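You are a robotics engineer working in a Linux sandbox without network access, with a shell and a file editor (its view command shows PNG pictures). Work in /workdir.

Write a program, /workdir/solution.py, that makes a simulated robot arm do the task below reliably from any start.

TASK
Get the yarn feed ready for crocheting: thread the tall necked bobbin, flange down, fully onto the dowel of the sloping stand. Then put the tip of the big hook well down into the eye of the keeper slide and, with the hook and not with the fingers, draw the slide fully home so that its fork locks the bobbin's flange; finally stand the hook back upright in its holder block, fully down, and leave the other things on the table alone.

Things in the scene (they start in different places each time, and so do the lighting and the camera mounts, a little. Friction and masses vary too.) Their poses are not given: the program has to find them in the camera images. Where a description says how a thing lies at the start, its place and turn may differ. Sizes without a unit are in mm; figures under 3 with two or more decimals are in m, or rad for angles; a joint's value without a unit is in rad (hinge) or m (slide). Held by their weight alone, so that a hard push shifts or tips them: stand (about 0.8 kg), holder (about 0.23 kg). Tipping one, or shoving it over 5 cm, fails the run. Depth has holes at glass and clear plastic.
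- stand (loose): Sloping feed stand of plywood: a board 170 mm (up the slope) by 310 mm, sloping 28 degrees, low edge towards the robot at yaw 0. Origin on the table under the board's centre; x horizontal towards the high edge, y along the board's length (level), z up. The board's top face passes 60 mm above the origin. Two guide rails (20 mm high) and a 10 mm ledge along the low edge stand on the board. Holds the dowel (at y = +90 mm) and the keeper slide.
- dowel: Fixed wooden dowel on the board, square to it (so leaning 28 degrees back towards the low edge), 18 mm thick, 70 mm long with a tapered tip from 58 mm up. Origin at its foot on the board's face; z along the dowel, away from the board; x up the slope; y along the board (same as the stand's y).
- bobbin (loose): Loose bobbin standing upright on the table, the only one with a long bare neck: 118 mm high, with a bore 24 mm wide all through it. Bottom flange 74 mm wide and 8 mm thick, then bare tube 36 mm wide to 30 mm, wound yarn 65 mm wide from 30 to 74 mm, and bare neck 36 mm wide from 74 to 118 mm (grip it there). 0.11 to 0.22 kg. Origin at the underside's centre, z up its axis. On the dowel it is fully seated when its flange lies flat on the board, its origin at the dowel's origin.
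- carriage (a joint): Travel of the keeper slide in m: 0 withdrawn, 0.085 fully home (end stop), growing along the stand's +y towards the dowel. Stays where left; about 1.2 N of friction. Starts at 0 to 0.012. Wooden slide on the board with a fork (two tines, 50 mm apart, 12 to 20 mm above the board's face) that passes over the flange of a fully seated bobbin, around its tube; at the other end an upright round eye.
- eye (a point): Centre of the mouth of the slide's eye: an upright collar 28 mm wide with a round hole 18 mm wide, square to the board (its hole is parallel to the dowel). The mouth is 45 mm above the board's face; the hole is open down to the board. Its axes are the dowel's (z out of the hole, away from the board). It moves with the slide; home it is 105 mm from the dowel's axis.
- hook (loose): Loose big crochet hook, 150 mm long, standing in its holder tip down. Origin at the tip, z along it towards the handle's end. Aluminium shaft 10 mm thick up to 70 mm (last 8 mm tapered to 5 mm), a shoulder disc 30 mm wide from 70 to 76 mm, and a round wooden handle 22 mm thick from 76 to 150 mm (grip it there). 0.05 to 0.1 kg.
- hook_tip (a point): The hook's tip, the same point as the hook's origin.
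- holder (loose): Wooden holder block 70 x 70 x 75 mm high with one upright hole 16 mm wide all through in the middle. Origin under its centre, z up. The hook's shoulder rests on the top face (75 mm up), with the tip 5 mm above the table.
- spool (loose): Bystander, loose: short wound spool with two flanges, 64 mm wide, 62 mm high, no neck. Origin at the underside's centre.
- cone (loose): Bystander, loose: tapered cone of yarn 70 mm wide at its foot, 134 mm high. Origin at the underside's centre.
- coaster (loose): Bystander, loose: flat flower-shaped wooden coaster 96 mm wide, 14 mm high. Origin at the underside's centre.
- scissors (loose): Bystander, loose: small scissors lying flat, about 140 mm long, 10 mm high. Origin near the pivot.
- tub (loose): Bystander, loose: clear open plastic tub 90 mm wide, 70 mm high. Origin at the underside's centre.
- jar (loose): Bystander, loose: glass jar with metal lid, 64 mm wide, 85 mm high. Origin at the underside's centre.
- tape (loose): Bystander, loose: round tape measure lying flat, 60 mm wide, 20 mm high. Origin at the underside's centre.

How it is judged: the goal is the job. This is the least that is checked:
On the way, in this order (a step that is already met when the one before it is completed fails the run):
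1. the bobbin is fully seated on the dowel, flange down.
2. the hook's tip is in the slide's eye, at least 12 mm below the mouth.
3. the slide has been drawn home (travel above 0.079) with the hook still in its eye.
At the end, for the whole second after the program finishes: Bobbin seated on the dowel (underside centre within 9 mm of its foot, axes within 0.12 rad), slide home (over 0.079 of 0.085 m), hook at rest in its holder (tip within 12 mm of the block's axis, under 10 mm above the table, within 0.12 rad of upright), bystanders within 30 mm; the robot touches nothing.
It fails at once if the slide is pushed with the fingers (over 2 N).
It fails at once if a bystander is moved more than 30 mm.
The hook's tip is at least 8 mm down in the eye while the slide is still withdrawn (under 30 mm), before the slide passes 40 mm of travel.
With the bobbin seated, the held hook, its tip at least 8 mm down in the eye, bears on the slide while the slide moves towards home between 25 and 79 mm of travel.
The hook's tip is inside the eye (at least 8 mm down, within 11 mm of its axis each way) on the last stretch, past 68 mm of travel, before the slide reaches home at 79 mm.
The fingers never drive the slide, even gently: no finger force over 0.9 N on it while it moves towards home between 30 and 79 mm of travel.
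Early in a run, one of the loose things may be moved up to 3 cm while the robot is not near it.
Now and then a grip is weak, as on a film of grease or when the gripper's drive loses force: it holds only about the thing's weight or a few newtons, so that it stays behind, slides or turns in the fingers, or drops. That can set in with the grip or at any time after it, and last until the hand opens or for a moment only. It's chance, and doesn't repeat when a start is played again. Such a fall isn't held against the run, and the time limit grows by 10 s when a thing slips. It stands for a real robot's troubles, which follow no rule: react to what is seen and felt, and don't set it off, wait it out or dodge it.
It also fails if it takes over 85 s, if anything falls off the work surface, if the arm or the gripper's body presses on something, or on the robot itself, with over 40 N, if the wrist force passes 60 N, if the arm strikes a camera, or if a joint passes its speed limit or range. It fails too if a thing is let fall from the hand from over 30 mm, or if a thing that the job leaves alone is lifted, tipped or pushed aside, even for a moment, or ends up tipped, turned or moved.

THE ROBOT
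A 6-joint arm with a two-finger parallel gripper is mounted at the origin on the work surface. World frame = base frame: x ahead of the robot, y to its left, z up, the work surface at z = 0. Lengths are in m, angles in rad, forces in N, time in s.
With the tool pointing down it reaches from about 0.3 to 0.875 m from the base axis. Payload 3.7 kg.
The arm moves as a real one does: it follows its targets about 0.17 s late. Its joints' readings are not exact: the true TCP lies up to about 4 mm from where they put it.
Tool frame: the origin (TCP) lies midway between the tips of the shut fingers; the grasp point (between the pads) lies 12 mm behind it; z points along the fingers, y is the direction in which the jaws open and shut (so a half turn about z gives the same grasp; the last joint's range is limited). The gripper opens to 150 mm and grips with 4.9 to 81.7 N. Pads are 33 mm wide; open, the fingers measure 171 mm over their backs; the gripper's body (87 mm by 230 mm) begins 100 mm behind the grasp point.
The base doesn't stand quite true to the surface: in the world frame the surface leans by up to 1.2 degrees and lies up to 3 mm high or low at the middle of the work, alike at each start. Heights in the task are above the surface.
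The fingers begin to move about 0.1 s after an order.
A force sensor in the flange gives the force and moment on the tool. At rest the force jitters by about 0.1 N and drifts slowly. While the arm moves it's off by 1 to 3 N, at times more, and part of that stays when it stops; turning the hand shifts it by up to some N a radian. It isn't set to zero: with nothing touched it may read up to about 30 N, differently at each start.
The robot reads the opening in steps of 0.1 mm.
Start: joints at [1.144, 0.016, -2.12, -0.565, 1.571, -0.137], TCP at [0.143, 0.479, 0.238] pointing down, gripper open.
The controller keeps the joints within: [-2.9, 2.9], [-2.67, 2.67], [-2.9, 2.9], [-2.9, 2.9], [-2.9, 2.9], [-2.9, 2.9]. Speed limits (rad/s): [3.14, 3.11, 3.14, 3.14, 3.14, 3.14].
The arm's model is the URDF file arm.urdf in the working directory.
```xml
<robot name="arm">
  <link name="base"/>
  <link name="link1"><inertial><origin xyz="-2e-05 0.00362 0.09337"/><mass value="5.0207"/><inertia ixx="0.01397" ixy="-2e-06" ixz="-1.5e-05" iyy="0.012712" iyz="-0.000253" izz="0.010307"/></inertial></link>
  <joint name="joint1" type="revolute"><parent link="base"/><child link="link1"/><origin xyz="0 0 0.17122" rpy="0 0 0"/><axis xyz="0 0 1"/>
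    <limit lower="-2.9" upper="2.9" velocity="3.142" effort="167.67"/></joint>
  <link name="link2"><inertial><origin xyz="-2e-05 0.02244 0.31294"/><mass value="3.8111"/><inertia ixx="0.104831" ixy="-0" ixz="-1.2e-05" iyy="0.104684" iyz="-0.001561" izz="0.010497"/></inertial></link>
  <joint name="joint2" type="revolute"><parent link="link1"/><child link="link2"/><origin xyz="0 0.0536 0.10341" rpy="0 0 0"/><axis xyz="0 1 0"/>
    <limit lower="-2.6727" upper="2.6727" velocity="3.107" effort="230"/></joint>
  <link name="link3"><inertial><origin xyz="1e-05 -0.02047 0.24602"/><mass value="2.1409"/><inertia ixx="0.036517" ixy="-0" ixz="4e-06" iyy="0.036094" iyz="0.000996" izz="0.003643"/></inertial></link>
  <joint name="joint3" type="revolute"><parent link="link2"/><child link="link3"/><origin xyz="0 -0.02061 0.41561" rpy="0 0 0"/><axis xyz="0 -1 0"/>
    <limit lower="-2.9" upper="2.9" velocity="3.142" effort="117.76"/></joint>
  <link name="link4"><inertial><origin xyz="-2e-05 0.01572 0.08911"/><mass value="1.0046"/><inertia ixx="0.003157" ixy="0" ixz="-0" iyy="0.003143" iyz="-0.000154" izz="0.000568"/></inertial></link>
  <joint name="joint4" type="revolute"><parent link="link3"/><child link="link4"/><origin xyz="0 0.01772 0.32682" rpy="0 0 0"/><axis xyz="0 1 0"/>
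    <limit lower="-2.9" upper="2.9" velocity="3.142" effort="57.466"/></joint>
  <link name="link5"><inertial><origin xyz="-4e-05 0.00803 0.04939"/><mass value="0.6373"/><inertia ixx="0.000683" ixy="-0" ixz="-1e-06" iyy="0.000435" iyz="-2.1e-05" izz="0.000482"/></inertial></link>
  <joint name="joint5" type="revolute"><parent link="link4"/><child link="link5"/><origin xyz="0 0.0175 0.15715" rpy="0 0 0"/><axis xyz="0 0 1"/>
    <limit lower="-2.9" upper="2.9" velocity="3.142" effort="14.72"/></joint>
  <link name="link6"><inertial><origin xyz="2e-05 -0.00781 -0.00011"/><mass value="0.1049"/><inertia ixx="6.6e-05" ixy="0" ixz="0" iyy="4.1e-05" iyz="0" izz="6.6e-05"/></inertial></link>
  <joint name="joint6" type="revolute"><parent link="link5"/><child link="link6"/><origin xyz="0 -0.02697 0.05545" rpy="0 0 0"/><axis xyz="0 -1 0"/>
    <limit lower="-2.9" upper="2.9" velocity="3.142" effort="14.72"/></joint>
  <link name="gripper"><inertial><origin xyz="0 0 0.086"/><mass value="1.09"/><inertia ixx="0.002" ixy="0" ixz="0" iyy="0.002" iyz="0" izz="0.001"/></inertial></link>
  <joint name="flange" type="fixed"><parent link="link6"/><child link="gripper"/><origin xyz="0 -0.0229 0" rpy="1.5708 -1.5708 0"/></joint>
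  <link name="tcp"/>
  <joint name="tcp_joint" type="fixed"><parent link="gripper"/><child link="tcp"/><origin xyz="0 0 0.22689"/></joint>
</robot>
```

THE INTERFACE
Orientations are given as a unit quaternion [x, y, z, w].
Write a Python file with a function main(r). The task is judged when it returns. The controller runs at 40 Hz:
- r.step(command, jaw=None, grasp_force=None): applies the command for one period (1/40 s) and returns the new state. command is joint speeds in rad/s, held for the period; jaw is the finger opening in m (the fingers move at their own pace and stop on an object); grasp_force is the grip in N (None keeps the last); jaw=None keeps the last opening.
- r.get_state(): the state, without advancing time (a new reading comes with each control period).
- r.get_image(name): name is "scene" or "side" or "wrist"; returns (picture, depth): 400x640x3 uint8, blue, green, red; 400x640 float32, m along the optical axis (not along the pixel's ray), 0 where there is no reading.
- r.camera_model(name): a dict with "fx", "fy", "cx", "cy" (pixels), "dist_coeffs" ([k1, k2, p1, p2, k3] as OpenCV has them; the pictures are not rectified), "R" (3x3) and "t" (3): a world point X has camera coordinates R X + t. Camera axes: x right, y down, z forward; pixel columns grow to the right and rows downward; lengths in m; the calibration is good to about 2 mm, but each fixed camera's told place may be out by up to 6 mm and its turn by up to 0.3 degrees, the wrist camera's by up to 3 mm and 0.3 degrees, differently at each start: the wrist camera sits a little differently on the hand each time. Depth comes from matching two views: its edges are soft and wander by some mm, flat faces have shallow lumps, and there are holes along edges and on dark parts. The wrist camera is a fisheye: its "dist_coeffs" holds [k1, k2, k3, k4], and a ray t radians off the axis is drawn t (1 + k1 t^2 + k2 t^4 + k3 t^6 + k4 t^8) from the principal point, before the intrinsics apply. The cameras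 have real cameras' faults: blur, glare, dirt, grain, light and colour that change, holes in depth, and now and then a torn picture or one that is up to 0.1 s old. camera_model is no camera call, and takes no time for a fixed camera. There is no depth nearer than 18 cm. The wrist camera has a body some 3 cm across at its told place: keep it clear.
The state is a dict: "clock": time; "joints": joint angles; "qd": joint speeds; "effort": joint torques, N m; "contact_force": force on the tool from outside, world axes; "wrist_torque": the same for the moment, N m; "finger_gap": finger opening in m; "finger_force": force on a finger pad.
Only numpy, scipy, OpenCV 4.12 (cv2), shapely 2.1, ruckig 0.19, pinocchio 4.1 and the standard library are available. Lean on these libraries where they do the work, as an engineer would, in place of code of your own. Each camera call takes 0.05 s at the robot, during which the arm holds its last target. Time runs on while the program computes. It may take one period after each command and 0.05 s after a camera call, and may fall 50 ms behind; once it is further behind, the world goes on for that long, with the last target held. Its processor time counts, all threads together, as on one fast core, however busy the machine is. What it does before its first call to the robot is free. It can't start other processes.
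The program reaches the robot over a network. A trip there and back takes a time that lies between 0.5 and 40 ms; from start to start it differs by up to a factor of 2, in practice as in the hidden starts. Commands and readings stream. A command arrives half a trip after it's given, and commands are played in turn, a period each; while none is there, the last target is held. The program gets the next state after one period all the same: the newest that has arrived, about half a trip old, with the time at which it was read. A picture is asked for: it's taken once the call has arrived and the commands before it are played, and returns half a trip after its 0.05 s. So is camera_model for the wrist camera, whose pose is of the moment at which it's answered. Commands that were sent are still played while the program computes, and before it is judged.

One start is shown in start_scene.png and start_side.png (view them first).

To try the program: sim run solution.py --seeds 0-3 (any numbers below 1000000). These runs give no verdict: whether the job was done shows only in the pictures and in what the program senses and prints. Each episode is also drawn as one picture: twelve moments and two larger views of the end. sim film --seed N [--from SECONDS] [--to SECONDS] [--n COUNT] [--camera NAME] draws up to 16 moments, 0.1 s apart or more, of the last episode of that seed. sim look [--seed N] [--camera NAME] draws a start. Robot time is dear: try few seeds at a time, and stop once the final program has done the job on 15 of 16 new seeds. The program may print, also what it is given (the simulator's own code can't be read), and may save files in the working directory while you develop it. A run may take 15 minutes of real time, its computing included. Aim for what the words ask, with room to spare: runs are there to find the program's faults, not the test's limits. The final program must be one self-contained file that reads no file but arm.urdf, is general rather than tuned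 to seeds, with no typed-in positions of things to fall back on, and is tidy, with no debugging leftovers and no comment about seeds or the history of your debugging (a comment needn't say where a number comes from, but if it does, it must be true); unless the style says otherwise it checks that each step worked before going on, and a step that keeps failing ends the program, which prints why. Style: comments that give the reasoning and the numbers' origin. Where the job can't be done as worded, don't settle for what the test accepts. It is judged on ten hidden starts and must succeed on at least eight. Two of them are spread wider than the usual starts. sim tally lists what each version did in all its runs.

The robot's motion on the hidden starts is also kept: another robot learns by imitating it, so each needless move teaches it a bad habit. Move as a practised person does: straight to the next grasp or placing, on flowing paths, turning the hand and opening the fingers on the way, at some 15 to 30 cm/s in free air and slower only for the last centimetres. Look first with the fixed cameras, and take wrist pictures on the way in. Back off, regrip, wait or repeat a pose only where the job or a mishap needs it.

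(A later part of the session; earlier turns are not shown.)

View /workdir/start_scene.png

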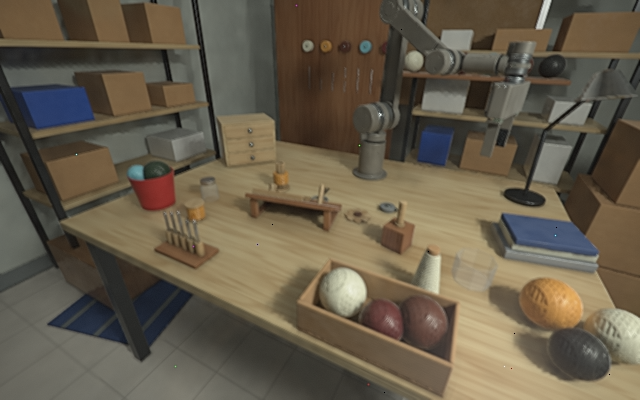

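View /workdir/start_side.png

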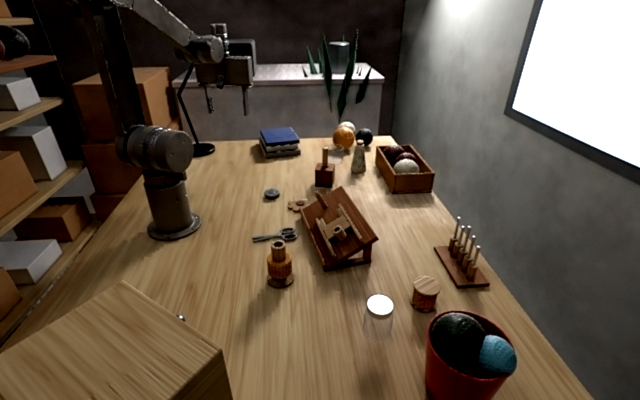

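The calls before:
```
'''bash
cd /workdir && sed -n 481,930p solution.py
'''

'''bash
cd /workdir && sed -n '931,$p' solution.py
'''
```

```text

        tables = [fit_table(workspace(v.points), np.eye(4)) for v in views]
        if self.table is None:
            self.table = pin.exp6(np.mean([pin.log6(t).vector for t in tables], 0)).homogeneous
        for view, table in zip(views, tables):
            change = self.table @ inv(table)
            view.camera, view.points = change @ view.camera, to_world(change, view.points)
        clouds = [workspace(v.points) for v in views]
        return [c[to_local(self.table, c)[:, 2] > 0.012] for c in clouds]

    def survey(self, views, hand, gap):
        """Find everything in the fixed cameras' pictures."""
        clouds = [c[hand_distance(to_local(hand, c), gap) > 0.05] for c in self.level(views)]
        points = np.vstack(clouds)
        local = to_local(self.table, points)
        for thing in self.things:
            thing.table = self.table

        # The board is the only 28 degree plane: vote over its yaw, offset and place along itself.
        low, best = local[local[:, 2] < 0.105][::2], (0,)
        for yaw in np.radians(span(75, 3)):
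            p = low @ (turn(z=yaw) @ BOARD)[:3, :3]
            votes, zs, ys = np.histogram2d(p[:, 2], p[:, 1], (150, 160), ((-0.45, 0), (-0.8, 0.8)))
            votes = ndimage.uniform_filter(np.sqrt(votes), (3, 31))
            i, j = np.unravel_index(votes.argmax(), votes.shape)
            best = max(best, (votes[i, j], yaw, zs[i] + 0.0015, ys[j] + 0.005))
        _, yaw, offset, y = best
        x = (BOARD[2, 3] * np.cos(SLOPE) - offset) / np.sin(SLOPE)
        guess = self.table @ turn(z=yaw) @ shift(x, y) @ BOARD
        grid = variations(guess, span(0.02, 0.005), span(0.02, 0.005), span(0.04, 0.02))
        self.stand.pose, score = self.fit.search(views, STAND, grid, 0.012)
        if score < 0.2:
            raise Unseen("the stand was not found")

        # Bobbin and hook both reach above 10 cm; try their shapes at everything else that does.
        clouds = [to_local(self.table, c[~self.on_stand(c, 0.015)]) for c in clouds]
        tall = np.vstack([c[c[:, 2] > 0.1] for c in clouds])
        count, xs, ys = np.histogram2d(tall[:, 0], tall[:, 1], (250, 500), ((0, 1), (-1, 1)))
        count = ndimage.gaussian_filter(count, 2.5)
        peaks = np.argwhere((count == ndimage.maximum_filter(count, 15)) & (count > 0.08))
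        spots = [shift(xs[i] + 0.002, ys[j] + 0.002) for i, j in peaks]

        def holder_with_hook(p):
            return np.minimum(holder_distance(p), hook_distance(p - UP * HOOK_REST))

        for thing, distance, height, yaws in (
                (self.bobbin, bobbin_distance, self.bobbin.length, [0.0]),
                (self.holder, holder_with_hook, self.hook.length + HOOK_REST, np.radians(np.arange(0, 90, 15)))):
            matches = [match_standing(clouds, spot, distance, height, yaws) for spot in spots]
            score, T = max(matches, key=lambda m: m[0], default=(0, None))
            if score < 0.3:
                raise Unseen(f"the {thing.name} was not found")
            thing.pose = self.table @ T
        self.hook.pose = self.rest()

        # Glass and clear plastic (up to 85 mm high) are where a camera gets no depth and none sees air.
        grid = to_world(self.table, np.mgrid[0.2:0.9:0.01, -0.65:0.65:0.01, 0.04:0.05].reshape(3, -1).T)
        holes, unseen = zip(*[view.unseen(grid) for view in views])
        glass = self.unexplained(grid[np.any(holes, 0) & np.all(unseen, 0)], 0.03)
        self.clutter = np.vstack([thinned(self.unexplained(points, 0.025), 0.01)]
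                                 + [glass + UP * z for z in (-0.02, 0.01, 0.04)])

    def on_stand(self, points, margin):
        """Which points belong to the stand, its legs or its slide."""
        p, level = to_local(self.stand.pose, points), to_local(self.stand.pose @ inv(BOARD), points)
        under = (abs(level[:, 0]) < 0.075 + margin) & (abs(level[:, 1]) < 0.155 + margin) & (p[:, 2] < 0)
        return under | (np.minimum(board_distance(p), slide_distance(to_local(self.eye(), points))) < margin)

    def unexplained(self, points, margin, without=None):
        """The points that belong to none of the job's things."""
        points = points[~self.on_stand(points, margin)]
        for thing in (self.bobbin, self.hook, self.holder):
            if thing is not without:
                points = points[thing.shape.distance(to_local(thing.pose, points)) > margin]
        return points

    def strays(self, points, thing):
        """Clusters among points that are not clutter, nearest to where a thing was lost first."""
        # Clutter was seen from two sides only, so the taller kind is given a margin for its far side.
        tall = self.clutter[to_local(self.table, self.clutter)[:, 2] > 0.04]
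        points = points[cKDTree(tall[:, :2]).query(points[:, :2], distance_upper_bound=0.025)[0] > 1]
        points = points[cKDTree(self.clutter).query(points, distance_upper_bound=0.012)[0] > 1]
        return sorted(clusters(points, 25), key=lambda c: norm(c.mean(0)[:2] - thing.pose[:2, 3]))

    def supported(self, thing, T, table):
        """Whether a thing could rest so: on or in the stand or the holder, or else on the table,
        where only the bobbin can stand."""
        points = to_world(T, thing.shape.points[:300])
        if self.on_stand(points, 0.005).any() or holder_distance(to_local(self.holder.pose, points)).min() < 0.005:
            return True
        return thing.lowest(inv(table) @ T) < 0.016 and (abs(T[2, 2]) < 0.4 or thing is self.bobbin)

    def find(self, view, thing, hand, gap):
        """Look for a dropped thing anywhere in a wrist picture.

        Returns whether it was found and, if not, the places that deserve a closer look.
        """
        for see in (self.see_stand, self.see_holder):
            with suppress(Unseen):
                see(view, 0.035)
        points = view.near(hand[:3, 3], 0.45)
        table = fit_table(points, self.table)
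        height = to_local(table, points)[:, 2]
        reach = norm(points[:, :2], axis=1)
        points = points[(height > 0.006) & (height < 0.2) & (reach > 0.2) & (reach < 0.82) & (points[:, 0] > 0.15)]
        points = self.unexplained(points[hand_distance(to_local(hand, points), gap) > 0.008], 0.007, without=thing)
        raised = points[to_local(table, points)[:, 2] > 0.016]  # above coaster and scissors
        doubtful = []
        for cluster in [c for c in self.strays(raised, thing) if np.ptp(c, axis=0).max() < 0.25][:4]:
            centre = cluster.mean(0)
            around = points[norm(points - centre, axis=1) < 0.2]
            score, T = self.fit.any_pose(view, thing, table, cluster, around)
            # Measured: 0.33 to 0.6 on the thing itself from close by, and up to 0.26 on other things.
            if score > 0.3 and self.supported(thing, T, table):
                thing.pose, thing.table = T, fit_table(view.near(centre, 0.25), table)
                self.nearby = thinned(self.unexplained(around, 0.015), 0.006)
                return True, []
            if score > 0.05 or len(cluster) > 80:
                doubtful.append(centre)
        return False, doubtful

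    def relocate(self, view, thing, reach, yaws=(0.0,)):
        """Search round a thing's last pose, on the table as this wrist picture has it."""
        table = fit_table(view.near(thing.pose[:3, 3], 0.25), thing.table)
        T = table @ inv(thing.table) @ thing.pose
        count = 800 if thing is self.stand else 300
        T, _ = self.fit.search([view], thing.shape, variations(T, span(reach, 0.007), span(reach, 0.007)), 0.006, count)
        near = span(0.005, 0.0025)
        T, score = self.fit.search([view], thing.shape, variations(T, near, near, yaws), 0.004, count)
        if score < 0.05:
            raise Unseen(f"the {thing.name} is not in sight")
        return T, table

    def accept(self, view, thing, T, table, least):
        score = view.agreement(thing.shape, T[None], 0.003, 1000)[0]
        if score < least:
            raise Unseen(f"the {thing.name} is not seen where it should be")
        thing.pose, thing.table = T, table

    def see_stand(self, view, reach, least=0.25):
        T, table = self.relocate(view, self.stand, reach, span(0.06, 0.03))
        points = view.near(T[:3, 3], 0.24)
        local = to_local(T, points)
        points = points[(local[:, 2] > -0.008) & (abs(local[:, 0]) < 0.095)]
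        T, _ = self.fit.refine(points, board_distance, T, [0.01, 0.002, 0.01] + [0.05] * 3, noises=(0.002,))

        # Along its length the board looks much alike, and the search favours places where less of
        # it is hidden. Where most of the seen points fit has no such bias; ties go to the old place.
        local = to_local(T, points[::1 + len(points) // 4000])
        old = to_local(T, self.stand.pose[:3, 3])[1]

        def misfit(y):
            self.fit.pace()
            return np.minimum(abs(board_distance(local - (0, y, 0))), 0.004).mean() + 3e-4 * abs(y - old)

        T = T @ shift(y=min(old + span(reach, 0.002), key=misfit))
        travels = np.arange(0, STROKE + 0.002, 0.0025)
        eye, _ = self.fit.search([view], SLIDE, np.array([T @ shift(y=EYE_Y + t) for t in travels]), 0.005)

        def distance(p, eye_y):
            return np.minimum(board_distance(p), slide_distance(p - (0, eye_y, 0)))

        T, (eye_y,) = self.fit.refine(points, distance, T, [0.01] * 3 + [0.05] * 3, [(inv(T) @ eye)[1, 3]])
        self.accept(view, self.stand, T, table, least)
        self.travel = eye_y - EYE_Y

    def see_holder(self, view, reach):
        T, table = self.relocate(view, self.holder, reach, span(0.4, 0.1))
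        points = view.near(T[:3, 3], 0.06)
        T, _ = self.fit.refine(points, holder_distance, T, [0.01, 0.01, 0.002, 0.001, 0.001, 0.2], noises=(0.002,))
        # With only one side in sight the fit can slide along it; the top face's outline stops that.
        top = to_local(T, points)
        top = top[(abs(top[:, 2] - HOLDER_TOP) < 0.002) & (abs(top[:, :2]).max(1) < 0.045), :2]
        if len(top) > 100:
            low, high = np.percentile(top, [1.5, 98.5], axis=0)
            T = T @ shift(*np.where(high - low > 0.06, (low + high) / 2, 0))
        T, _ = self.fit.refine(points, holder_distance, T, [0.0005, 0.0005, 0.002, 0.001, 0.001, 0.2], noises=(0.001,))
        self.accept(view, self.holder, T, table, 0.3)

    def see_loose(self, view, thing, reach):
        """Refit the bobbin or the hook where it rests."""
        T, table = self.relocate(view, thing, reach, [0.0] if thing.standing() else span(0.15, 0.05))
        points = view.near(to_world(T, UP * thing.length / 2), 0.09)
        points = points[to_local(table, points)[:, 2] > 0.003]
        points = points[holder_distance(to_local(self.holder.pose, points)) > 0.002]
        tilt = 0.02
        if T[:3, 2] @ table[:3, 2] > np.cos(0.04):  # upright: the table's normal is the better guide
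            T, tilt = pose(pin.exp3(swing(T[:3, 2], table[:3, 2])) @ T[:3, :3], T[:3, 3]), 0.0003
        T = self.fit.round_part(view, points, thing.shape, T, [tilt, tilt])
        self.accept(view, thing, T, table, 0.15)

    def see_held(self, view, thing, hand, held, gap):
        """The pose of a thing in the hand's frame, from the earlier belief held."""
        T = hand @ held
        if view.agreement(thing.shape, T[None], 0.005, 500)[0] < 0.35:
            # Between flat pads it can only turn about the jaws' axis and slide across them.
            pads = shift(z=-PAD)
            grid = [hand @ pads @ turn(y=a) @ inv(pads) @ held for a in np.radians(span(60, 4))]
            slides = [pose(p=held[:3, :3].T @ (x, 0, 0) + (0, 0, z)) for x in span(0.02, 0.005) for z in span(0.032, 0.008)]
            T, _ = self.fit.search([view], thing.shape, (np.array(grid)[:, None] @ slides).reshape(-1, 4, 4), 0.005, 200)
        points = view.near(to_world(T, UP * thing.length / 2), 0.09)
        points = points[finger_distance(to_local(hand, points), gap) > 0.0005]
        T = self.fit.round_part(view, points, thing.shape, T, [0.01, 0.05])
        score = view.agreement(thing.shape, T[None], 0.003, 1000)[0]
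        d = inv(hand @ held) @ T
        if score > 0.15:
            return inv(hand) @ T
        if view.agreement(thing.shape, (hand @ held)[None], 0.005, 1000)[0] < 0:
            raise Unseen(f"the {thing.name} is not seen in the hand")
        return held  # mostly too near for depth, and nothing seen speaks against the old belief


# ------------------------------------------------------------------------------------ motion

MODEL = pin.buildModelFromUrdf("arm.urdf")
DATA = MODEL.createData()
TCP = MODEL.getFrameId("tcp")


def forward(q):
    pin.framesForwardKinematics(MODEL, DATA, q)
    return DATA.oMf[TCP].homogeneous


def solve(T, q, rounds):
    """Damped Newton steps from q towards the tool pose T."""
    for _ in range(rounds):
        now = forward(q)
        error = np.r_[T[:3, 3] - now[:3, 3], pin.log3(T[:3, :3] @ now[:3, :3].T)]
        J = pin.computeFrameJacobian(MODEL, DATA, q, TCP, pin.LOCAL_WORLD_ALIGNED)
        step = np.linalg.solve(J.T @ J + 1e-5 * np.eye(6), J.T @ error)
        q = q + step / max(1.0, abs(step).max() / 0.5)
    return q


def coordinates(T):
    """Position, tilt and yaw of the hand. Straight lines in these never tilt it more than their
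    ends do, and with the yaw kept within half a turn of the azimuth they never wind up joint 6."""
    tilt = swing(-UP, T[:3, 2])
    bearing = azimuth(T[:3, 3])
    yaw = azimuth(pin.exp3(-tilt) @ T[:3, 0])
    return np.r_[T[:3, 3], tilt[:2], bearing + wrap(yaw - bearing)]


def hand_pose(c):
    return pose(pin.exp3(np.array([c[3], c[4], 0])) @ pin.exp3(UP * c[5]) @ DOWN, c[:3])


def reachable(T):
    """Whether the arm can take this pose with room to spare, elbow up as it starts."""
    bearing = azimuth(T[:3, 3])
    q = solve(T, np.array([bearing, 0.3, -1.8, -0.5, np.pi / 2, bearing - coordinates(T)[5]]), 12)
    if norm(forward(q) - T) > 1e-3:
        return False
    # Folded to near its limit the elbow brings joint 4 onto the shoulder; stretched, it is singular.
    return (-2.72 < q[2] < -0.45 and 0.4 < q[4] < np.pi - 0.4 and abs(q).max() < 2.75
            and min(DATA.oMi[j].translation[2] for j in (4, 6)) > 0.18)


class Stroke:
    """A jerk-limited straight move by delta. Strokes add up, so overlapping ones round corners."""

    def __init__(self, delta, speed, start):
        self.delta, self.start = delta, start
        length = max(norm(delta[:3]), 0.2 * norm(delta[3:]), 1e-4)  # 1 rad counts as 0.2 m
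        move = ruckig.InputParameter(1)
        move.target_position = [1.0]
        move.max_velocity, move.max_acceleration, move.max_jerk = [speed / length], [0.8 / length], [4.0 / length]
        self.profile = ruckig.Trajectory(1)
        ruckig.Ruckig(1).calculate(move, self.profile)
        self.duration = self.profile.duration

    @property
    def end(self):
        return self.start + self.duration

    def at(self, t):
        return self.delta * self.profile.at_time(min(max(t - self.start, 0), self.duration))[0][0]


class Arm:
    """Plays strokes on the robot, and takes its pictures."""

    def __init__(self, robot):
        self.robot = robot
        self.state = robot.get_state()
        self.history = [self.state]
        self.q = np.array(self.state["joints"])
        self.origin, self.strokes, self.t = coordinates(forward(self.q)), [], 0.0
        self.jaw, self.watch = self.state["finger_gap"], None
        self.lenses = {n: Lens(robot.camera_model(n), n == "wrist") for n in ("scene", "side", "wrist")}
        self.mount = inv(forward(self.q)) @ self.lenses["wrist"].pose
        self.last_step = time.process_time()

    def at(self, t, more=()):
        return self.origin + sum(s.at(t) for s in [*self.strokes, *more])

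    def goal(self):
        return hand_pose(self.at(np.inf))

    def hand(self):
        return forward(np.array(self.state["joints"]))

    def remaining(self):
        return max([s.end - self.t for s in self.strokes], default=0.0)

    def reading(self, name, samples):
        return np.mean([s[name] for s in self.history[-samples:]], 0)

    def bumped(self):
        """A jump in force well beyond the 3 N or so by which the sensor errs in motion."""
        return norm(self.reading("contact_force", 2) - self.reading("contact_force", 24)) > 7

    def move(self, T, speed):
        self.strokes.append(Stroke(coordinates(T) - self.at(np.inf), speed, self.t))

    def step(self, rate=1.0):
        # Slow the path's clock where a joint would pass 2.2 rad/s (the limits are 3.1).
        q = solve(hand_pose(self.at(self.t + rate * DT)), self.q, 2)
        share = min(1.0, 2.2 * DT / max(abs(q - self.q).max(), 1e-9))
        self.t += share * rate * DT
        speeds = share * (q - self.q) / DT
        self.q = self.q + speeds * DT
        self.origin = self.origin + sum(s.delta for s in self.strokes if s.end <= self.t)
        self.strokes = [s for s in self.strokes if s.end > self.t]
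        self.state = self.robot.step(speeds, jaw=self.jaw, grasp_force=GRIP)
        self.history.append(self.state)
        self.last_step = time.process_time()
        if self.watch:
            self.watch()

    def pace(self):
        """Send the next command if computing has used up most of a period."""
        if self.strokes and time.process_time() - self.last_step > 0.7 * DT:
            self.step()

    def wait(self, seconds, until=lambda: False):
        """Carry on for a time; True if until() cut it short."""
        end = self.t + seconds
        while self.t < end - 1e-9:
            self.step()
            if until():
                return True
        return False

    def run(self, lead=0.0, until=lambda: False):
        """Carry on until the strokes have only lead seconds left (negative: wait out the lag)."""
        return self.wait(self.remaining() - lead, until)

    def halt(self):
        """Stop at once: the target runs 0.17 s ahead, so it is called back to where the arm is."""
        self.origin, self.strokes = coordinates(self.hand()), []

    def stop(self):
        """Halt if slow, as when about to touch something; otherwise brake along the path."""
        if norm(self.at(self.t)[:3] - self.hand()[:3, 3]) < 0.02:
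            self.halt()
            return
        for rate in np.linspace(1, 0, 12):
            self.step(rate)
        self.origin, self.strokes = self.at(self.t), []

    def fixed_views(self):
        return [View(self.lenses[n], self.robot.get_image(n)[1], self.lenses[n].pose) for n in ("scene", "side")]

    def wrist_view(self):
        """A wrist picture and the hand's pose when it was taken, 0.05 s before it came back."""
        depth = self.robot.get_image("wrist")[1]
        self.state = self.robot.get_state()
        self.history.append(self.state)
        self.last_step = time.process_time()
        clocks, joints = zip(*[(s["clock"], s["joints"]) for s in self.history[-8:]])
        hand = forward(np.array([np.interp(clocks[-1] - 0.05, clocks, q) for q in np.transpose(joints)]))
        return View(self.lenses["wrist"], depth, hand @ self.mount), hand


# --------------------------------------------------------------------------------------- job

FAST = 0.28     # m/s in free air
BRISK = 0.16    # along a thing's axis, with nothing to hit
CAREFUL = 0.08  # while one part slides in another
LOOKING = 0.05  # during a wrist picture
FEELING = 0.015  # over the last few mm to a contact; the arm is stiff and answers late
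TRIES = 6


def grasp_at(height, lean, offset):
    """The hand in a thing's frame, leaning from its axis towards its +x side."""
    return shift(x=offset, z=height) @ turn(y=lean) @ pose(DOWN) @ shift(z=PAD)


class Job:
    def __init__(self, robot):
        self.arm = Arm(robot)
        self.world = World(self.arm.pace)
        self.load = self.held = None  # the thing in the hand, and its pose in the hand's frame
        self.width = self.opening = None  # of the fingers on that thing, and open round it
        self.fussy = False            # whether a weak grip is reason to break off what is being done
        self.bobbin_home = None       # a spot known to be free, for setting the bobbin down

    # ---- moving

    def clearance(self, hand, obstacles, gap, table, thing=None, held=None):
        """How far the hand, and the thing it holds, stay from the obstacles and the table."""
        p = to_local(hand, obstacles)
        p = p[(p * p).sum(1) < 0.33 ** 2]
        room = hand_distance(p, gap).min(initial=1)
        lowest = np.array([(x, y * (gap / 2 + 0.0105), 0) for x in (-0.0165, 0.0165) for y in (-1, 1)])
        if thing is not None:
            room = min(room, thing.shape.distance(to_local(held, p)).min(initial=1))
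            lowest = np.vstack([lowest, to_world(held, thing.shape.points[:200])])
        return min(room, to_local(table, to_world(hand, lowest))[:, 2].min())

    def room(self, hand, obstacles):
        """The clearance of the hand as it is now, open or loaded."""
        gap = self.arm.jaw if self.load is None else self.width
        return self.clearance(hand, obstacles, gap, (self.load or self.world).table, self.load, self.held)

    def travel(self, goal):
        """Set off for goal along the lowest arc that keeps 3 cm from everything."""
        arm = self.arm
        obstacles = self.world.obstacles(without=self.load)
        start, end = arm.at(np.inf), coordinates(goal)
        needed = min(0.03, self.room(goal, obstacles) - 0.003)
        lift, best = np.r_[UP, 0, 0, 0], None
        for level in min(start[2], end[2]) + np.arange(0, 0.2, 0.025):
            rise, fall = max(level - start[2], 0), max(level - end[2], 0)
            up = Stroke(lift * rise, 0.8 * FAST, arm.t)
            across = Stroke(end - start + lift * (fall - rise), FAST, arm.t + 0.35 * up.duration * (rise > 0))
            down = Stroke(-lift * fall, 0.8 * FAST, arm.t)
            down.start = max(across.end - 0.8 * down.duration, arm.t)
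            strokes = [up, across, down]
            # At first the hand is still next to what it leaves: there it need only not get nearer.
            rooms = np.array([self.room(hand_pose(arm.at(t, strokes)), obstacles)
                              for t in np.linspace(arm.t, down.end, 20)])
            margin = (rooms - np.minimum(needed, np.maximum.accumulate(rooms) - 0.001)).min()
            if best is None or margin > best[0] + 0.0005:
                best = margin, strokes
            if margin >= 0:
                break
        arm.strokes += best[1]

    def go_on(self, lead):
        """Carry on with the strokes under way, in what should be free air."""
        if self.arm.run(lead, until=self.arm.bumped):
            self.arm.halt()
            raise Mishap("the hand bumped into something")

    def withdraw(self, direction, engaged):
        """Back straight out by engaged, and run on 3 cm, into which the next move blends."""
```

```text
        arm = self.arm
        start = arm.goal()
        arm.move(moved(start, (engaged + 0.03) * direction), BRISK)
        arm.run(until=lambda: (arm.at(arm.t)[:3] - start[:3, 3]) @ direction > engaged)

    def extract(self, direction):
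        """Withdraw the held thing until it is free of whatever it stands in or on."""
        obstacles = self.world.obstacles(without=self.load)
        start = self.arm.goal()
        self.withdraw(direction, next((d for d in np.arange(0.005, 0.085, 0.005)
                                       if self.room(moved(start, d * direction), obstacles) > 0.009), 0.085))

    def close_in(self, aim, look):
        """Travel to a gate, taking a wrist picture over the last 3 cm and steering by it.

        aim() gives the gate and the direction back from it as now believed; look(view, hand)
        updates the belief. The picture is taken once all motion is along that direction, so that
        a late picture errs only along it.
        """
        arm = self.arm
        gate, back = aim()
        self.travel(moved(gate, 0.03 * back))
        self.go_on(lead=0.2)
        arm.move(gate, LOOKING)
        self.go_on(lead=arm.remaining() - 0.4)
        trouble = Mishap("the aim would not settle")
        for _ in range(4):
            try:
                look(*arm.wrist_view())
            except Unseen as mishap:  # a torn picture, perhaps
                trouble = mishap
                self.go_on(lead=-0.15)
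                continue
            gate, back = aim()
            change = coordinates(gate) - arm.at(np.inf)
            # Over a short correction the joint readings' errors stay the same. After a long one,
            # look again from as high as before: lower down the held thing hides its target.
            if norm(change[:3]) < 0.025 and norm(change[3:]) < 0.06:
                arm.move(gate, BRISK)
                self.go_on(lead=0.3)
                return
            arm.move(moved(gate, 0.02 * back), BRISK)
            self.go_on(lead=0.0)
            arm.move(gate, LOOKING)
            self.go_on(lead=arm.remaining() - 0.2)
        raise trouble

    def press(self, goal, way, beyond, resisted):
        """Move along way to goal, and feel on for a contact up to beyond (0 if none is expected),
        stopping as soon as resisted(). Returns how far short of goal the hand stopped."""
        arm = self.arm
        met = False
        if beyond:
            arm.move(moved(goal, -0.004 * way), CAREFUL)
            met = arm.run(lead=0.15, until=resisted)
        if not met:
            arm.move(moved(goal, beyond * way), FEELING if beyond else CAREFUL)
            met = arm.run(lead=-0.1, until=resisted)
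        if met:
            arm.halt()
        short = (goal[:3, 3] - arm.hand()[:3, 3]) @ way
        return short

    def lower(self, goal, up, beyond):
        """Press down to goal, against up. 4 N is clear of the sensor's error in slow motion."""
        zero = self.arm.reading("contact_force", 10)
        return self.press(goal, -up, beyond, lambda: (self.arm.reading("contact_force", 2) - zero) @ up > 4)

    # ---- taking and leaving things

    def heading(self, T):
        """The side to come from for something on the table: between the arm's line and the stand's,
        which shares out the turning of the wrist."""
        angle = (azimuth(T[:3, 3]) + azimuth(self.world.stand.pose[:3, 0])) / 2
        return np.array([np.cos(angle), np.sin(angle), 0])

    def choose_side(self, thing, held, width, socket, freely=True):
        """The x axis with which to put a held thing into a socket, or None if the arm cannot.

        On the stand the hand leans up the slope if it can: it is then nearest to upright, and the
        slide's pull comes square onto a pad rather than twisting the hook between the pads.
        """
        obstacles = self.world.obstacles(without=thing)
        if socket[2, 2] > 0.95:
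            socket, freely = facing(socket, self.heading(socket)), True
        for roll in [0, 25, -25] + freely * [50, -50, 75, -75, 100, -100, 125, -125]:
            T = socket @ turn(z=np.radians(roll))
            low, high = T @ inv(held), T @ shift(z=0.115) @ inv(held)
            if reachable(low) and reachable(high) and self.clearance(low, obstacles, width + 0.02, thing.table) > 0.008:
                return T[:3, 0]
        return None

    def plan_grasp(self, thing, sockets):
        """Choose the side to come from, the grasp, its width and the fingers' opening, such that
        the thing can then be put into each of the sockets. None if there is no such grasp.

        Square to the board, the hand would fold the arm onto its shoulder at a near stand. Gripped
        at a lean of 20 degrees, a thing meets the board with the hand almost upright, and its lower
        end is in plain sight of the wrist camera. A fallen thing needs a steeper lean, from above.
        """
        obstacles = self.world.obstacles(without=thing)
        if thing.standing():
            side = self.heading(thing.pose) if thing.pose[2, 2] > 0.95 else UP
            rolls, leans, offsets = [0, 20, -20, 40, -40, 65, -65, 90, -90], [20, 28, 12, 36], [0]
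            spares = [0.066, 0.024]  # the first lets the fingers pass a thing that is moved by 3 cm
        else:
            side, spares = UP, [0.03, 0.016]
            rolls, leans, offsets = [0, 15, -15, 30, -30, 45, -45], [55, 45, 65, 75, 90, 105], [0, 0.005, 0.009]
        # With the camera on its far side a thing could not be seen into a socket.
        spins = [np.eye(4)] if sockets else [np.eye(4), turn(z=np.pi)]
        fits, best = {}, (0.001, None)
        for spin, (height, width), roll, spare, lean, offset in product(spins, thing.holds, rolls, spares, leans, offsets):
            self.arm.pace()
            T = facing(thing.pose, side) @ turn(z=np.radians(roll))
            grasp = grasp_at(height, np.radians(lean), offset) @ spin
            hands = [moved(T @ grasp, d * thing.way_out()) for d in (0, 0.04, 0.11)]
            if not (fits.get((height, lean), True) and reachable(hands[0]) and reachable(hands[-1])):
                continue
            room = min(self.clearance(hand, obstacles, width + spare, thing.table) for hand in hands)
            if room > best[0]:
                fits[height, lean] = all(self.choose_side(thing, inv(grasp), width, s, not thing.standing()) is not None
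                                         for s in sockets)
                if fits[height, lean]:
                    best = room, (T[:3, 0], grasp, width, width + spare)
                    if room > (0.018 if thing.standing() else 0.003):
                        break
        return best[1]

    def pick(self, thing, sockets):
        plan = self.plan_grasp(thing, sockets)
        if plan is None and not thing.standing():
            self.lay_out(thing)
            plan = self.plan_grasp(thing, sockets)
        self.take(thing, plan)

    def lay_out(self, thing):
        """Move a fallen thing to a free place close by, lying across the arm's line, where it can
        be taken at a useful lean. Pointing away from the base, it leaves the elbow no room."""
        arm = self.arm
        self.take(thing, self.plan_grasp(thing, []))
        obstacles = self.world.obstacles(without=thing)
        here = to_local(thing.table, to_world(thing.pose, UP * thing.length / 2))
        radius = norm(thing.shape.points[:, :2], axis=1).max()
        next_grasp = grasp_at(thing.holds[0][0], np.radians(55), 0.015)
        for dx, dy in sorted(product(span(0.2, 0.04), repeat=2), key=norm):
            middle = here + (dx, dy, radius - here[2])
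            for yaw in azimuth(middle) + np.radians([60, -60, 90, -90, 120, -120]):
                arm.pace()
                T = thing.table @ pose(p=middle) @ turn(z=yaw) @ turn(y=-np.pi / 2) @ shift(z=-thing.length / 2)
                hands = [T @ inv(self.held), T @ next_grasp]
                if (norm(middle[:2]) > 0.42 and thing.shape.distance(to_local(T, obstacles)).min() > 0.035
                        and all(reachable(h) and reachable(moved(h, 0.11 * UP)) for h in hands)
                        and all(self.clearance(moved(h, 0.01 * UP), obstacles, self.opening, thing.table) > 0.005
                                for h in hands)):
                    self.travel(moved(hands[0], 0.05 * UP))
                    self.go_on(lead=0.2)
                    self.lower(hands[0], UP, 0.005)
                    self.release(thing.table)
                    return self.withdraw(UP, 0.03)
        raise Failure(f"there is no room to lay the {thing.name} down")

    def take(self, thing, plan):
        if plan is None:
            raise Failure(f"there is no way to grasp the {thing.name} where it is")
        arm, world = self.arm, self.world
        side, grasp, self.width, self.opening = plan
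        arm.jaw = self.opening
        in_holder = thing is world.hook and thing.rests_at(world.rest())

        def hand():
            return facing(thing.pose, side) @ grasp

        def look(view, _):
            if in_holder:
                world.see_holder(view, 0.042)
                thing.pose, thing.table = world.rest(), world.holder.table
            world.see_loose(view, thing, 0.0 if in_holder else 0.042)

        # At the gate the fingertips are still 1 cm above the thing.
        above = thing.length - grasp[2, 3] + 0.017 if thing.standing() else 0.05
        self.close_in(lambda: (moved(hand(), above * thing.way_out()), thing.way_out()), look)
        arm.move(hand(), BRISK)
        self.go_on(lead=0.15)

        # A last glance with the fingers round it, for it may have been moved since the look.
        view, _ = arm.wrist_view()
        before, table = thing.pose, thing.table
        with suppress(Unseen):
            world.see_loose(view, thing, 0.035)
        thing.pose, thing.table = table @ inv(thing.table) @ thing.pose, table  # heights as seen when slow
        if norm((thing.pose - before)[:2, 3]) > 0.005:
            arm.move(hand(), BRISK)
            self.go_on(lead=0.15)
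        else:
            thing.pose = before
        arm.jaw = 0.0  # the fingers take longer to arrive than the lagging arm
        arm.step()
        if thing is world.bobbin:
            with suppress(Unseen):  # the stand is often in this picture, and may have been moved too
                world.see_stand(view, 0.042)
            if thing.pose[2, 2] > 0.99:
                self.bobbin_home = to_local(thing.table, thing.pose[:3, 3])

        # A grip that is weak from the first, or goes weak on the way up, is opened and made again.
        for _ in range(3):
            arm.jaw = 0.0
            firm = arm.wait(1.0, until=lambda: arm.state["finger_force"] > 0.8 * GRIP)
            if abs(arm.state["finger_gap"] - self.width) > 0.005:
                break
            if firm:
                self.load, self.held, self.fussy, arm.watch = thing, inv(grasp), True, self.watch_grip
                try:
                    return self.extract(thing.way_out())
                except WeakGrip as mishap:
                    self.report(mishap)
                    arm.stop()
                    self.lower(hand(), thing.way_out(), 0.002)
            self.load = arm.watch = None
            self.open_fingers()
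            arm.move(hand(), BRISK)
        raise Mishap(f"the fingers got no firm grip on the {thing.name}")

    def weak(self):
        """Whether the fingers' force has been low for 0.3 s; shorter dips pass before anything could be done."""
        return max(s["finger_force"] for s in self.arm.history[-12:]) < 0.5 * GRIP

    def watch_grip(self):
        arm, thing = self.arm, self.load
        if arm.state["finger_gap"] < 0.7 * self.width:
            thing.pose = arm.hand() @ self.held
            self.load = arm.watch = None
            raise Mishap(f"the {thing.name} slipped out of the fingers")
        if self.fussy and self.weak():
            self.fussy = False
            raise WeakGrip(f"the grip on the {thing.name} has gone weak")

    def open_fingers(self):
        arm = self.arm
        arm.jaw = self.opening
        if not arm.wait(1.5, until=lambda: arm.state["finger_gap"] > self.width + 0.008):
            raise Failure("the fingers do not open")

    def release(self, table):
        self.load.pose, self.load.table = self.arm.hand() @ self.held, table
        self.load = self.arm.watch = None
        self.open_fingers()

    def insert(self, socket, mouth, depth, beyond, see):
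        """Bring the held thing's origin down the z axis of socket(), through height mouth to depth."""
        arm, thing = self.arm, self.load
        side = self.choose_side(thing, self.held, self.width, socket())
        if side is None:
            raise BadGrip(f"the {thing.name} cannot be put in place as it is held")

        def hand(height):
            return facing(socket(), side) @ shift(z=height) @ inv(self.held)

        shifts = 0

        def look(view, seen_from):
            nonlocal shifts
            before = self.held
            self.held = self.world.see_held(view, thing, seen_from, before, arm.state["finger_gap"])
            see(view)
            # One slip is steered out. A thing that slips again swings freely, and would turn back
            # as fast as the hand turned to right it; one held by its very end would not stay.
            shifts += before[:3, 2] @ self.held[:3, 2] < np.cos(0.06)
            at_end = to_local(self.held, -UP * PAD)[2] > thing.length + 0.002
            if (self.fussy and (shifts > 1 or at_end)) or not (reachable(hand(depth)) and reachable(hand(mouth))):
                raise BadGrip(f"the {thing.name} has shifted in the fingers")

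        self.close_in(lambda: (hand(mouth + 0.015), socket()[:3, 2]), look)
        self.fussy = False  # from here on, were it to slip, it would slip into place
        if self.lower(hand(depth), socket()[:3, 2], beyond) > 0.007:
            raise Mishap(f"the {thing.name} met something on its way in")

    def stand_hook(self):
        world = self.world
        self.fussy = False  # this is where it would be set down anyway
        self.insert(lambda: world.holder.pose, HOLDER_TOP, HOOK_REST, 0.003, lambda view: world.see_holder(view, 0.021))
        self.release(world.holder.table)

    def stand_bobbin(self):
        world, bobbin = self.world, self.world.bobbin
        self.fussy = False

        def see(view):
            bobbin.table = fit_table(view.near(to_world(bobbin.table, self.bobbin_home), 0.25), bobbin.table)

        self.insert(lambda: bobbin.table @ pose(p=self.bobbin_home), 0.005, 0.0, 0.004, see)
        self.release(bobbin.table)

    def leave(self, thing):
        """Lift the open fingers clear over the top of a thing."""
        self.withdraw(thing.way_out(), max(thing.length - to_local(thing.pose, self.arm.goal()[:3, 3])[2], 0) + 0.005)

    # ---- mishaps

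    def report(self, mishap):
        print(f"At {self.arm.state['clock']:.1f} s {mishap}.")

    def look_over(self, thing, point, lowest):
        """Set off for a pose over a point, as low as is allowed and safe. Leaning inwards takes
        the fingers' depth shadow off what is below the hand."""
        obstacles = self.world.obstacles(without=thing)
        reach = np.clip(norm(point[:2]) + 0.02, 0.36, 0.66)
        for z in np.arange(lowest, 0.31, 0.04):
            hand = turn(z=azimuth(point)) @ shift(x=reach, z=z) @ turn(y=0.35) @ pose(DOWN)
            if reachable(hand) and self.room(hand, obstacles) > 0.05:
                return self.travel(hand)

    def likely_places(self, thing):
        """Where it was lost, anything new in the fixed cameras' pictures, and round the stand."""
        world = self.world
        yield thing.pose[:3, 3]
        points = world.unexplained(np.vstack(world.level(self.arm.fixed_views())), 0.025, without=thing)
        height = to_local(world.table, points)[:, 2]
        for cluster in world.strays(points[(height > 0.016) & (height < 0.13)], thing)[:2]:
            yield cluster.mean(0)
        yield from to_world(world.stand.pose, np.array([(-0.15, 0.15, 0), (-0.15, -0.15, 0), (0.15, 0, 0)]))

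    def recapture(self, thing):
        """Find a thing that is not in the hand, and wait until it lies still."""
        arm, world = self.arm, self.world
        arm.jaw = self.opening
        arm.wait(0.2)
        self.withdraw(thing.way_out(), 0.01)
        places, visited = self.likely_places(thing), []
        for _ in range(16):
            self.go_on(lead=-0.2)
            view, hand = arm.wrist_view()
            found, doubtful = world.find(view, thing, hand, arm.state["finger_gap"])
            doubtful = [p for p in doubtful if all(norm(p - v) > 0.05 for v in visited)]
            if found:
                before = thing.pose
                arm.wait(0.2)
                with suppress(Unseen):
                    world.see_loose(arm.wrist_view()[0], thing, 0.007)
                    if norm((thing.pose - before)[:3, 3]) < 0.004:
                        return
            elif doubtful:
                visited.append(doubtful[0])
                self.look_over(thing, doubtful[0], max(0.14, doubtful[0][2] + 0.1))
            elif (place := next(places, None)) is not None:
                self.look_over(thing, place, 0.26)
            else:
                break
        raise Failure(f"the {thing.name} is not to be found at rest")

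    def recover(self, thing, regrip):
        """Get back to a state from which a step can start: thing held in the clear, or seen at rest."""
        self.fussy = False
        self.arm.stop()
        if self.load is None:
            self.recapture(thing)
            return
        axis = (self.arm.goal() @ self.held)[:3, 2]
        if self.room(self.arm.goal(), self.world.obstacles(without=thing)) < 0.025:
            self.extract(axis if axis[2] > 0.7 else UP)
        if regrip or self.weak():
            (self.stand_bobbin if thing is self.world.bobbin else self.stand_hook)()
            self.leave(thing)
        else:
            self.fussy = True

    def persist(self, step, thing):
        mishap = None
        for attempt in range(TRIES):
            try:
                if mishap:
                    self.recover(thing, regrip=isinstance(mishap, BadGrip) or attempt > 2)
                return step()
            except Mishap as error:
                mishap = error
                self.report(mishap)
        raise Failure(f"{step.__name__} went wrong {TRIES} times; last, {mishap}")

    # ---- the three steps

    def thread_bobbin(self):
        world, bobbin = self.world, self.world.bobbin
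        if self.load is None:
            if bobbin.rests_at(world.seat()):
                return
            self.pick(bobbin, [world.seat()])
        self.insert(world.seat, DOWEL_TOP, 0.0, 0.003, lambda view: world.see_stand(view, 0.042, 0.15))
        self.release(world.stand.table)
        view, _ = self.arm.wrist_view()
        self.leave(bobbin)
        world.see_loose(view, bobbin, 0.007)
        if not bobbin.rests_at(world.seat()):
            raise Mishap("the bobbin is not seated")

    def draw_slide(self):
        arm, world, hook = self.arm, self.world, self.world.hook
        if self.load is None:
            self.pick(hook, [world.eye(), world.holder.pose])
        depth = 0.026  # over twice the depth asked for, and 19 mm short of the board
        self.insert(world.eye, EYE_TOP, EYE_TOP - depth, 0.0, lambda view: world.see_stand(view, 0.028, 0.15))
        along = world.stand.pose[:3, 1]

        # The pull is read from the wrist's moment, whose long lever makes it far steadier than the
        # force. Measured, the slide takes 1.7 N at speed and the stand begins to slip near 3 N.
        lever = np.cross((arm.goal() @ self.held)[:3, 3] - to_world(arm.goal(), -UP * TOOL_LENGTH), along)
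        zero = arm.reading("wrist_torque", 4)
        for slack, limit in ((EYE_PLAY, 2.3), (EYE_PLAY, 3.0), (2 * EYE_PLAY, 4.5)):
            def resisted():
                return (zero - arm.reading("wrist_torque", 2)) @ lever / (lever @ lever) > limit

            # The travel may be misjudged by 3 mm or so either way, so the end stop is felt for.
            self.press(moved(arm.goal(), along * (STROKE - world.travel + slack - 0.002)), along, 0.008, resisted)
            view, hand = arm.wrist_view()
            arm.move(moved(arm.goal(), -along * EYE_PLAY), CAREFUL)  # off the eye's wall, not to drag on it
            self.held = world.see_held(view, hook, hand, self.held, arm.state["finger_gap"])
            world.see_stand(view, 0.007, 0.15)
            if world.travel > STROKE - 0.004:
                return
        raise BadGrip("the slide does not come home")

    def stow_hook(self):
        arm, world, hook = self.arm, self.world, self.world.hook
        if self.load is None and not hook.rests_at(world.rest()):
            self.pick(hook, [world.holder.pose])
        elif self.load is hook and self.room(arm.goal(), world.obstacles(without=hook)) < 0.009:
            self.extract(world.eye()[:3, 2])
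        if self.load is hook:
            self.stand_hook()
            self.leave(hook)
        view, _ = arm.wrist_view()
        world.see_holder(view, 0.007)
        world.see_loose(view, hook, 0.007)
        if not hook.rests_at(world.rest()):
            raise Mishap("the hook is not down in its holder")

    def run(self):
        world = self.world
        for attempt in range(TRIES):
            try:
                world.survey(self.arm.fixed_views(), self.arm.hand(), self.arm.jaw)
                break
            except Unseen as mishap:
                if attempt == TRIES - 1:
                    raise Failure(str(mishap))
        self.persist(self.thread_bobbin, world.bobbin)
        self.persist(self.draw_slide, world.hook)
        self.persist(self.stow_hook, world.hook)
        self.arm.run(lead=-0.15)


def main(r):
    job = Job(r)
    try:
        job.run()
        print("Done: bobbin seated, slide home, hook back in its holder.")
    except Failure as failure:
        job.arm.watch = None
        job.arm.stop()
        print(f"Stopped: {failure}.")
```

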